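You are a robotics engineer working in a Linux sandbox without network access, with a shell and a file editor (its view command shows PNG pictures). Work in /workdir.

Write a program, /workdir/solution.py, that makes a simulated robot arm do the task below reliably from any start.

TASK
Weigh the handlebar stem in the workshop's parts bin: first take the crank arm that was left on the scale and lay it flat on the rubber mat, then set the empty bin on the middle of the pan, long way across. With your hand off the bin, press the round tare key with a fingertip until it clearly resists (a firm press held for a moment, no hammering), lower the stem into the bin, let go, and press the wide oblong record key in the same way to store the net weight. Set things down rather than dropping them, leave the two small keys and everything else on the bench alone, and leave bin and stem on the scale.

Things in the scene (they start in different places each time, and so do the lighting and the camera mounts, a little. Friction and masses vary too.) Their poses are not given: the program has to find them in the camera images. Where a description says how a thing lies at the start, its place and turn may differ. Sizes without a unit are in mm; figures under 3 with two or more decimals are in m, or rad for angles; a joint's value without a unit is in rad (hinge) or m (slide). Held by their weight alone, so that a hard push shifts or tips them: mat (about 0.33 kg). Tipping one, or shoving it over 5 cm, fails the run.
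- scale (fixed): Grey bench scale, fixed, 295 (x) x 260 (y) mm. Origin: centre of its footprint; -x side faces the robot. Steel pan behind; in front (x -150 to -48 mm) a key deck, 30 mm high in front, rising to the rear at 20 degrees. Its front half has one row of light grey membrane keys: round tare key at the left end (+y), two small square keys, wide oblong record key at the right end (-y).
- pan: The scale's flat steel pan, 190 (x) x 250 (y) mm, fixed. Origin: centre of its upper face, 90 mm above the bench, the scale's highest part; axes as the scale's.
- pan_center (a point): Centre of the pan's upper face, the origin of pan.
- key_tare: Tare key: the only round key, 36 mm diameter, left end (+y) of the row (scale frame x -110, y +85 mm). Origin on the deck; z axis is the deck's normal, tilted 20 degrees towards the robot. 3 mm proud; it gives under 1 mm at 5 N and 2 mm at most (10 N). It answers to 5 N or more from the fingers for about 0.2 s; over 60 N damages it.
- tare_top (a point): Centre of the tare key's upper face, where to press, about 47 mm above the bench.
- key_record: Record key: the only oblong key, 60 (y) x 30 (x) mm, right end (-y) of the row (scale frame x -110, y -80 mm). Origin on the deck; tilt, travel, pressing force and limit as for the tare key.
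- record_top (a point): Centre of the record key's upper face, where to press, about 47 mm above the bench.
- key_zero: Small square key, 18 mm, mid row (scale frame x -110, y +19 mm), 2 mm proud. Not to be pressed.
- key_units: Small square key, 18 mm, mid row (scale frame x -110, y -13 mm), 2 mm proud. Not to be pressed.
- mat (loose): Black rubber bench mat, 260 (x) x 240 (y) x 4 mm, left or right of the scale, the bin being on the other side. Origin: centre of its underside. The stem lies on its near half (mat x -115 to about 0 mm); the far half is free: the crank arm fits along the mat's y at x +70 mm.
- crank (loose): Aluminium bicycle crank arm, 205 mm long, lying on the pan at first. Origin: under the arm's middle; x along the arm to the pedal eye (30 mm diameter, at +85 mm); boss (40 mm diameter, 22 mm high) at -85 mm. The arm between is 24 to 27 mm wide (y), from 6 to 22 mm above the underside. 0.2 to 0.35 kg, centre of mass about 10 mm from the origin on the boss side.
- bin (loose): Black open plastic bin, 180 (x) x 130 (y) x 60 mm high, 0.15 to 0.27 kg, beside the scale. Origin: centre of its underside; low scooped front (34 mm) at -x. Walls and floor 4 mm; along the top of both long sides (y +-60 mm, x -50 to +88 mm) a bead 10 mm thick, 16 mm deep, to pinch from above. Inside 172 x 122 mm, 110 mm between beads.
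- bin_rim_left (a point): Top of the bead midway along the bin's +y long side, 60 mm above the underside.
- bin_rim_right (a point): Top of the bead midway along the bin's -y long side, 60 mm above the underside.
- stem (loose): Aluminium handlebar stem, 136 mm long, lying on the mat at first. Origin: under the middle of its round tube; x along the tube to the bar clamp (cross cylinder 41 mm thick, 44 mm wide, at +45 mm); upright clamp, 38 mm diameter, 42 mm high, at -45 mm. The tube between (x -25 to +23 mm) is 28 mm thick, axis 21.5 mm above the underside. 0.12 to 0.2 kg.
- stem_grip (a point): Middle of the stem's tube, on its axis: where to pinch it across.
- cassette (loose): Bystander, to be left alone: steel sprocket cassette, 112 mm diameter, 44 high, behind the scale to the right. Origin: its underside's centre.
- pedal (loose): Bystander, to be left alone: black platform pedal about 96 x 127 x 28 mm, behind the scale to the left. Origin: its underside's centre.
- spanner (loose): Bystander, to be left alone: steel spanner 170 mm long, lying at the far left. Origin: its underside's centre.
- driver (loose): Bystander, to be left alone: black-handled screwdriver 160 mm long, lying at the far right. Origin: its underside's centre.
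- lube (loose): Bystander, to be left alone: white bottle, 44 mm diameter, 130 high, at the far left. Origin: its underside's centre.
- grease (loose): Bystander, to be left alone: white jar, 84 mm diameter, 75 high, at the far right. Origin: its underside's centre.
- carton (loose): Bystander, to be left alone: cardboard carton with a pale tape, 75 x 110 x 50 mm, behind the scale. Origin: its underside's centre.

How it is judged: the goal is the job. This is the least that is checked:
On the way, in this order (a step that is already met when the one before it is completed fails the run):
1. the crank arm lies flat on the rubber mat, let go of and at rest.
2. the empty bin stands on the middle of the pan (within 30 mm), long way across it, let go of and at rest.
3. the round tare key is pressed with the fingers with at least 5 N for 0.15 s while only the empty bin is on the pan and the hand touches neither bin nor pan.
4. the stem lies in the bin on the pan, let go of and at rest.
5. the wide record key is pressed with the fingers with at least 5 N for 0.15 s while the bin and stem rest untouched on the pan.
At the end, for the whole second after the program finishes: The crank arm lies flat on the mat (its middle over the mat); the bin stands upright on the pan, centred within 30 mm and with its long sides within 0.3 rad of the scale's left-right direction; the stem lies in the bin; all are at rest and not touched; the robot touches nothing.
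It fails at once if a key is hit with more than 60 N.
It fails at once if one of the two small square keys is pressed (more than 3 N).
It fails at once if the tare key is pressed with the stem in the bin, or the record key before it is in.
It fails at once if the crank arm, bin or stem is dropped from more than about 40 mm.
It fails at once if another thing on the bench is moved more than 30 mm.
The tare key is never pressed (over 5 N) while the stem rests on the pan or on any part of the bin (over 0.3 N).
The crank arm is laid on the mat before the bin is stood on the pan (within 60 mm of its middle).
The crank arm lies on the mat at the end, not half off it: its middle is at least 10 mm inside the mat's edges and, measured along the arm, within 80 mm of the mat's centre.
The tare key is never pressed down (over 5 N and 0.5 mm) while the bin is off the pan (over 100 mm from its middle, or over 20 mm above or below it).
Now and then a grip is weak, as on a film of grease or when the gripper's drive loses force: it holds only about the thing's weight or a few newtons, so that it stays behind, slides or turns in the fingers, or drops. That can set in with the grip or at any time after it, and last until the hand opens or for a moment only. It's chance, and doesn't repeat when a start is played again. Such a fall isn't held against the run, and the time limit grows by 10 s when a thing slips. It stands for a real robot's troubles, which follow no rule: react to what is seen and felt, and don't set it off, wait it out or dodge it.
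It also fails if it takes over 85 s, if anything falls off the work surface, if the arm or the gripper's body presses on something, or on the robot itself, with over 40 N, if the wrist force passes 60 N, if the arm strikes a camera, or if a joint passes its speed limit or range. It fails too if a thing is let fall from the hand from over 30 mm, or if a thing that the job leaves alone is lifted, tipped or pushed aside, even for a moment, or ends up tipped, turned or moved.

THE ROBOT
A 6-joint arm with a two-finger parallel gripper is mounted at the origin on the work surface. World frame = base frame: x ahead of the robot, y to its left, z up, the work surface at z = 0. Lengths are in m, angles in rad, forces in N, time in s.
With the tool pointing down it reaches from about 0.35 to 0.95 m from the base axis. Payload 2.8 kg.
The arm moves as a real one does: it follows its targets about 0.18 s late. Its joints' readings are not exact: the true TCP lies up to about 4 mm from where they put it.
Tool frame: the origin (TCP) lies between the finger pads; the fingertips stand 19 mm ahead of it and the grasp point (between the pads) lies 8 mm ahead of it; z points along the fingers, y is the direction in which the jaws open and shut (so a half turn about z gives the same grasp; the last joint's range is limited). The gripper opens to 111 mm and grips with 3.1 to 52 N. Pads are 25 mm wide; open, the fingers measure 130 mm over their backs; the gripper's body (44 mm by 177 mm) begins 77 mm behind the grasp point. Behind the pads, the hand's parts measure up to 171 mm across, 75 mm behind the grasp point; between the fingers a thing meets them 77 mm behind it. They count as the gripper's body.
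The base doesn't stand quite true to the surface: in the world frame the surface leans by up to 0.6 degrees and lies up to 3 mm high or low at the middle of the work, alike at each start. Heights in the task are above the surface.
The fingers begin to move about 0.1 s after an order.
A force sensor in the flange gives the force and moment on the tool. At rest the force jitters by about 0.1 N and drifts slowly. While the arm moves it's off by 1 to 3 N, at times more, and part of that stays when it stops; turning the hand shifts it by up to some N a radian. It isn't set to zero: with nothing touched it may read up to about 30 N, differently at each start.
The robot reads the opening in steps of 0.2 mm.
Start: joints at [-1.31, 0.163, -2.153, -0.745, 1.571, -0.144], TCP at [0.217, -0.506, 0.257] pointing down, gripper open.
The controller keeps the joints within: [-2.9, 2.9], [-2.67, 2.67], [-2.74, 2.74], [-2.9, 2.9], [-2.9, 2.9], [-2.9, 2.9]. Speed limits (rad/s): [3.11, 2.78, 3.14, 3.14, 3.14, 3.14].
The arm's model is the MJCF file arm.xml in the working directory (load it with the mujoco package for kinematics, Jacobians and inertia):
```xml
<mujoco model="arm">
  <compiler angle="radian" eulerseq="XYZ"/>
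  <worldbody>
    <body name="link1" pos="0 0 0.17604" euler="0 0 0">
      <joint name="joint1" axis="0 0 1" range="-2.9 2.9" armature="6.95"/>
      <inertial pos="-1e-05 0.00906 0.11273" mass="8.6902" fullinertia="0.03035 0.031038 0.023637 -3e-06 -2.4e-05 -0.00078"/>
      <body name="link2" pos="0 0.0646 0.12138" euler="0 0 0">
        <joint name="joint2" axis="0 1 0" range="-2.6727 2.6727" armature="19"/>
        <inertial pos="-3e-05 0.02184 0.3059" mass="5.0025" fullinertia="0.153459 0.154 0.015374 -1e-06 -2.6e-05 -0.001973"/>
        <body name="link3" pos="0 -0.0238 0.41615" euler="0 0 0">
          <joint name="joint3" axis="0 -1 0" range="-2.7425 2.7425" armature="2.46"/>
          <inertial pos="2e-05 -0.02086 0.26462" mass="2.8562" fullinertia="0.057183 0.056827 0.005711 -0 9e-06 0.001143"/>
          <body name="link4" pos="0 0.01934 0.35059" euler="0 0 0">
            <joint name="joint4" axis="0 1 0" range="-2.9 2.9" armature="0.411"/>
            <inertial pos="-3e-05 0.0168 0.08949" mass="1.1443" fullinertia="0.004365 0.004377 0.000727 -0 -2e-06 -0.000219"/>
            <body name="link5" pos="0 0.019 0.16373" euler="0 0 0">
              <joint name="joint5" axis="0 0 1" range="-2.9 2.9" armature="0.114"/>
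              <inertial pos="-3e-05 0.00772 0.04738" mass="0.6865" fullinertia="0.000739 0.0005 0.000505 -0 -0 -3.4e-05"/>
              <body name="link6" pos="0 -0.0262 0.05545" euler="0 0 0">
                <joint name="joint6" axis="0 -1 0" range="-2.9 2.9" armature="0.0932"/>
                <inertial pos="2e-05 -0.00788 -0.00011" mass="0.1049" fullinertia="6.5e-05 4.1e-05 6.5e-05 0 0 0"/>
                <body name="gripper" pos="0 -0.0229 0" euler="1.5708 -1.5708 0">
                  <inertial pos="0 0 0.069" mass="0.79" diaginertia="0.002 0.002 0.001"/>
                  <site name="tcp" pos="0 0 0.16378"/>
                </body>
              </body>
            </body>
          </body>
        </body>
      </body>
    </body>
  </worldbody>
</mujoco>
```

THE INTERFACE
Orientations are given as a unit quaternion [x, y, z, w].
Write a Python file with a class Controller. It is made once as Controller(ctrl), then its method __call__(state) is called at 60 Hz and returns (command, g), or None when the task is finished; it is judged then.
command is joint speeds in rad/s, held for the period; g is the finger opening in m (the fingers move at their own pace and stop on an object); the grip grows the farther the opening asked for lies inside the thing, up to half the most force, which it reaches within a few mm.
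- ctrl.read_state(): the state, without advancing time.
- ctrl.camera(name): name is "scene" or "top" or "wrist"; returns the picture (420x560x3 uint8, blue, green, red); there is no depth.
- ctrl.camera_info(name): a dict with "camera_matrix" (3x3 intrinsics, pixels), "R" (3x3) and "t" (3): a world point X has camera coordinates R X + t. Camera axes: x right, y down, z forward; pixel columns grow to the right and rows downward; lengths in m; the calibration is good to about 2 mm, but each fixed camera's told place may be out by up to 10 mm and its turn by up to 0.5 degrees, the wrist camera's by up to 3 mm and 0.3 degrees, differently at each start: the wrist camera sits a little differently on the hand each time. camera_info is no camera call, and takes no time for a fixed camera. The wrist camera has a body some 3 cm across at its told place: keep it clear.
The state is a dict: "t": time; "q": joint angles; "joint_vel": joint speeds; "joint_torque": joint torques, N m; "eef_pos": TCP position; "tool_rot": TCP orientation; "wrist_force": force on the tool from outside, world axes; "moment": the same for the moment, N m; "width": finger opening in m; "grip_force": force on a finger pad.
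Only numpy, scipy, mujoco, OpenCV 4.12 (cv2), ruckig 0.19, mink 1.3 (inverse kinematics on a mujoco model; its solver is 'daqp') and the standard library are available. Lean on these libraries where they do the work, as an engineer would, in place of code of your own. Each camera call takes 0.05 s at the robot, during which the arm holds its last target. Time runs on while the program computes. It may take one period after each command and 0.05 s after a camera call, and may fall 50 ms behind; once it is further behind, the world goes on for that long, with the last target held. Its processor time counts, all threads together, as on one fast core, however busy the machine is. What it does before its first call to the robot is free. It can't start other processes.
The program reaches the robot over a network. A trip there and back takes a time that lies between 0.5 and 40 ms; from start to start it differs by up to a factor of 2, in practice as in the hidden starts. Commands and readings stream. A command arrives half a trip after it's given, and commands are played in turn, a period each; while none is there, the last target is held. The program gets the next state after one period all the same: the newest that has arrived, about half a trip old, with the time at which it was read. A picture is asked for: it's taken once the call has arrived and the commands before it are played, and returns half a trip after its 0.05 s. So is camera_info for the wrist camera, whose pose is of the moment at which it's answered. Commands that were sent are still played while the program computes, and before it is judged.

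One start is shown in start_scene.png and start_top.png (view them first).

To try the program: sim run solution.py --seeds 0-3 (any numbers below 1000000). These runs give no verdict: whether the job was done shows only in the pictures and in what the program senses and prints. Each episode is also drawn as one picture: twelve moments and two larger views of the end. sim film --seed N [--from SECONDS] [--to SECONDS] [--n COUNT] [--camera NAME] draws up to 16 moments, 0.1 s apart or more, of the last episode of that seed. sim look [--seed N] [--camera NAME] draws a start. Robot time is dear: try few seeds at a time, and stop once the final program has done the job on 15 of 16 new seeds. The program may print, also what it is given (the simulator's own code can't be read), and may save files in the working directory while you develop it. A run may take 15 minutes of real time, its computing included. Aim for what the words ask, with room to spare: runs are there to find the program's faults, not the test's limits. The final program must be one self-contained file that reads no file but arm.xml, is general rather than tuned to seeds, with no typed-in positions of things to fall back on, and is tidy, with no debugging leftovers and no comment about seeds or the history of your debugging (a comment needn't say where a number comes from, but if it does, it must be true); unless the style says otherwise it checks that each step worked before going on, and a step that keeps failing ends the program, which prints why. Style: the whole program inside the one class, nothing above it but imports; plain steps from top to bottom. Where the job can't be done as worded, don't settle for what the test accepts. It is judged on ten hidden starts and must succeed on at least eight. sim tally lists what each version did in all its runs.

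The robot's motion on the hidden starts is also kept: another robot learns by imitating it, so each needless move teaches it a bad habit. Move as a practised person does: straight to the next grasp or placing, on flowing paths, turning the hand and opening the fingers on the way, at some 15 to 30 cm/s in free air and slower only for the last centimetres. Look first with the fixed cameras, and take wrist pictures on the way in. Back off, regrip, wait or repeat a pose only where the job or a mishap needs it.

View /workdir/start_scene.png

View /workdir/start_top.png

```bash
cd /workdir; ls -la; sim --help; sim run --help; sim look --help; sim film --help; nproc; python -V
```

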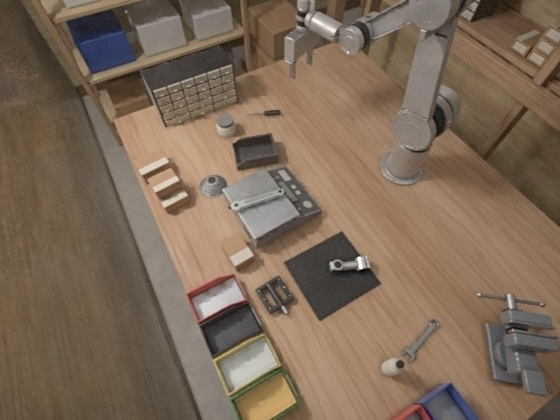

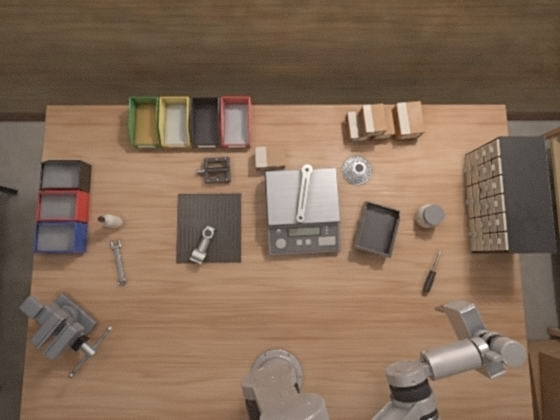

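```text
total 652
drwxr-xr-x  3 agent agent   4096 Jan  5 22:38 .
drwxr-xr-x 23 root  root    4096 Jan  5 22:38 ..
-rw-r--r--  1 agent agent   2086 Jan  1  1970 arm.xml
drwxr-xr-x  2 agent agent   4096 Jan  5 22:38 pics
-rw-r--r--  1 agent agent 340019 Jan  1  1970 start_scene.png
-rw-r--r--  1 agent agent 305971 Jan  1  1970 start_top.png
usage: sim [-h] {run,look,film,tally} ...

positional arguments:
  {run,look,film,tally}

options:
  -h, --help            show this help message and exit
usage: sim run [-h] [--seeds SEEDS] [--film] program

positional arguments:
  program

options:
  -h, --help     show this help message and exit
  --seeds SEEDS
  --film
usage: sim look [-h] [--seed SEED] [--camera CAMERA]

options:
  -h, --help       show this help message and exit
  --seed SEED
  --camera CAMERA
usage: sim film [-h] [--seed SEED] [--from START] [--to STOP] [--n N]
                [--camera CAMERA]

options:
  -h, --help       show this help message and exit
  --seed SEED
  --from START
  --to STOP
  --n N
  --camera CAMERA
4
Python 3.13.15
```

```bash
cd /workdir; mkdir -p data; cat > grab.py <<'E'
import numpy as np, pickle, time
class Controller:
    def __init__(s, ctrl): s.c=ctrl
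    def __call__(s, st):
        d={'st':st}
        for n in ('top','scene','wrist'):
            d[n]=(s.c.camera(n), s.c.camera_info(n))
        pickle.dump(d,open('data/g_%d.pkl'%time.time_ns(),'wb'))
        np.set_printoptions(precision=4,suppress=True)
        print(st)
        for n in ('top','scene','wrist'):
            i=d[n][1]; print(n,i, -np.array(i['R']).T@i['t'])
        return None
E
time sim run grab.py --seeds 0-1; ls data pics; sim look --seed 2 --camera top
```

```text
seed 0: ran (1.48 s)
  peaks (forces smoothed over 0.04 s; joint_speed as a share of its limit): {'wrist_N': 0.02, 'joint_speed': 0.0}
  printed:
    {'t': 0.0, 'q': array([-1.3104,  0.1631, -2.1538, -0.7445,  1.5708, -0.1444]), 'joint_vel': array([ 0.0004, -0.0004, -0.001 , -0.0005, -0.0008, -0.0003]), 'joint_torque': array([ -0.0182, -23.0922,  16.4209,  -4.3681,  -0.0071,   0.0056]), 'eef_pos': array([ 0.2165, -0.5051,  0.2568]), 'tool_rot': array([ 0.8348, -0.5505, -0.0006, -0.0005]), 'wrist_force': array([  4.1013,   7.3316, -12.2452]), 'moment': array([ 0.2352, -0.0239,  0.0651]), 'grip_force': 0.0, 'width': 0.111033}
    top {'camera_matrix': array([[352.604 ,   0.    , 275.7035],
           [  0.    , 352.604 , 209.2618],
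           [  0.    ,   0.    ,   1.    ]]), 'R': array([[ 0.0082, -0.9999,  0.0076],
           [-0.9914, -0.0091, -0.1303],
           [ 0.1304, -0.0065, -0.9914]]), 't': array([-0.0226,  0.5791,  1.2508])} [ 0.4113 -0.0092  1.3158]
    scene {'camera_matrix': array([[332.8115,   0.    , 278.9529],
           [  0.    , 332.8115, 209.358 ],
           [  0.    ,   0.    ,   1.    ]]), 'R': array([[-0.8569,  0.5155, -0.0013],
           [ 0.4452,  0.7386, -0.5063],
           [-0.26  , -0.4344, -0.8624]]), 't': array([ 0.4897, -0.1977,  1.4275])} [0.8788 0.5136 1.1316]
    wrist {'camera_matrix': array([[395.4253,   0.    , 276.2735],
           [  0.    , 395.4253, 215.4418],
           [  0.    ,   0.    ,   1.    ]]), 'R': array([[-0.9196, -0.3927, -0.0002],
           [-0.3804,  0.8906,  0.2494],
           [-0.0978,  0.2295, -0.9684]]), 't': array([0.0179, 0.4989, 0.5418])} [ 0.2592 -0.5616  0.4002]
seed 1: ran (1.48 s)
  peaks (forces smoothed over 0.04 s; joint_speed as a share of its limit): {'wrist_N': 0.02, 'joint_speed': 0.0}
  printed:
    {'t': 0.0, 'q': array([-1.3104,  0.1631, -2.1538, -0.7445,  1.5708, -0.1444]), 'joint_vel': array([-0.0001,  0.    , -0.0009, -0.0002,  0.0008,  0.0004]), 'joint_torque': array([ -0.0152, -23.1104,  16.4278,  -4.366 ,   0.0083,   0.013 ]), 'eef_pos': array([ 0.2165, -0.5051,  0.2568]), 'tool_rot': array([ 0.8348, -0.5505, -0.0006, -0.0005]), 'wrist_force': array([ 0.9395, -7.3823, -3.1682]), 'moment': array([0.0208, 0.0052, 0.0047]), 'grip_force': 0.0, 'width': 0.111033}
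    top {'camera_matrix': array([[352.604 ,   0.    , 275.7035],
           [  0.    , 352.604 , 209.2618],
           [  0.    ,   0.    ,   1.    ]]), 'R': array([[ 0.0142, -0.9995,  0.0292],
           [-0.9908, -0.018 , -0.1342],
           [ 0.1347, -0.027 , -0.9905]]), 't': array([-0.0307,  0.5761,  1.2277])} [0.4059 0.0128 1.2943]
    scene {'camera_matrix': array([[332.8115,   0.    , 278.9529],
           [  0.    , 332.8115, 209.358 ],
           [  0.    ,   0.    ,   1.    ]]), 'R': array([[-0.8813,  0.4721, -0.021 ],
           [ 0.4176,  0.7572, -0.5023],
           [-0.2212, -0.4514, -0.8644]]), 't': array([ 0.5329, -0.2001,  1.4081])} [0.8647 0.5355 1.128 ]
    wrist {'camera_matrix': array([[395.4253,   0.    , 276.2735],
           [  0.    , 395.4253, 215.4418],
           [  0.    ,   0.    ,   1.    ]]), 'R': array([[-0.9196, -0.3927, -0.0002],
           [-0.3804,  0.8906,  0.2494],
           [-0.0978,  0.2295, -0.9684]]), 't': array([0.0179, 0.4989, 0.5418])} [ 0.2592 -0.5616  0.4002]
2 run
data:
g_1799188735744742002.pkl
g_1799188735785738901.pkl

pics:
picture: /workdir/pics/look_1.png

real	0m2.743s
user	0m0.023s
sys	0m0.004s
```

```bash
cd /workdir; rm data/*; for s in $(seq 0 23); do sim run grab.py --seeds $s >/dev/null; mv data/g_*.pkl data/s$s.pkl; done; ls pics; cat > mont.py <<'E'
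import pickle,cv2,numpy as np
D=[pickle.load(open(f'data/s{i}.pkl','rb')) for i in range(24)]
for k in range(2):
  ims=[cv2.resize(d['top'][0][120:310,130:440],None,fx=2,fy=2,interpolation=cv2.INTER_CUBIC) for d in D[12*k:12*k+12]]
  cv2.imwrite(f'pics/m{k}.png',np.vstack([np.hstack(ims[i*3:i*3+3]) for i in range(4)]))
ims=[d['scene'][0] for d in D[:5]]+[D[0]['wrist'][0]]
cv2.imwrite(f'pics/m2.png',np.vstack([np.hstack(ims[i*3:i*3+3]) for i in range(2)]))
E
python mont.py
```

View /workdir/pics/m0.png

View /workdir/pics/m1.png

View /workdir/pics/m2.png

```text
look_1.png
```

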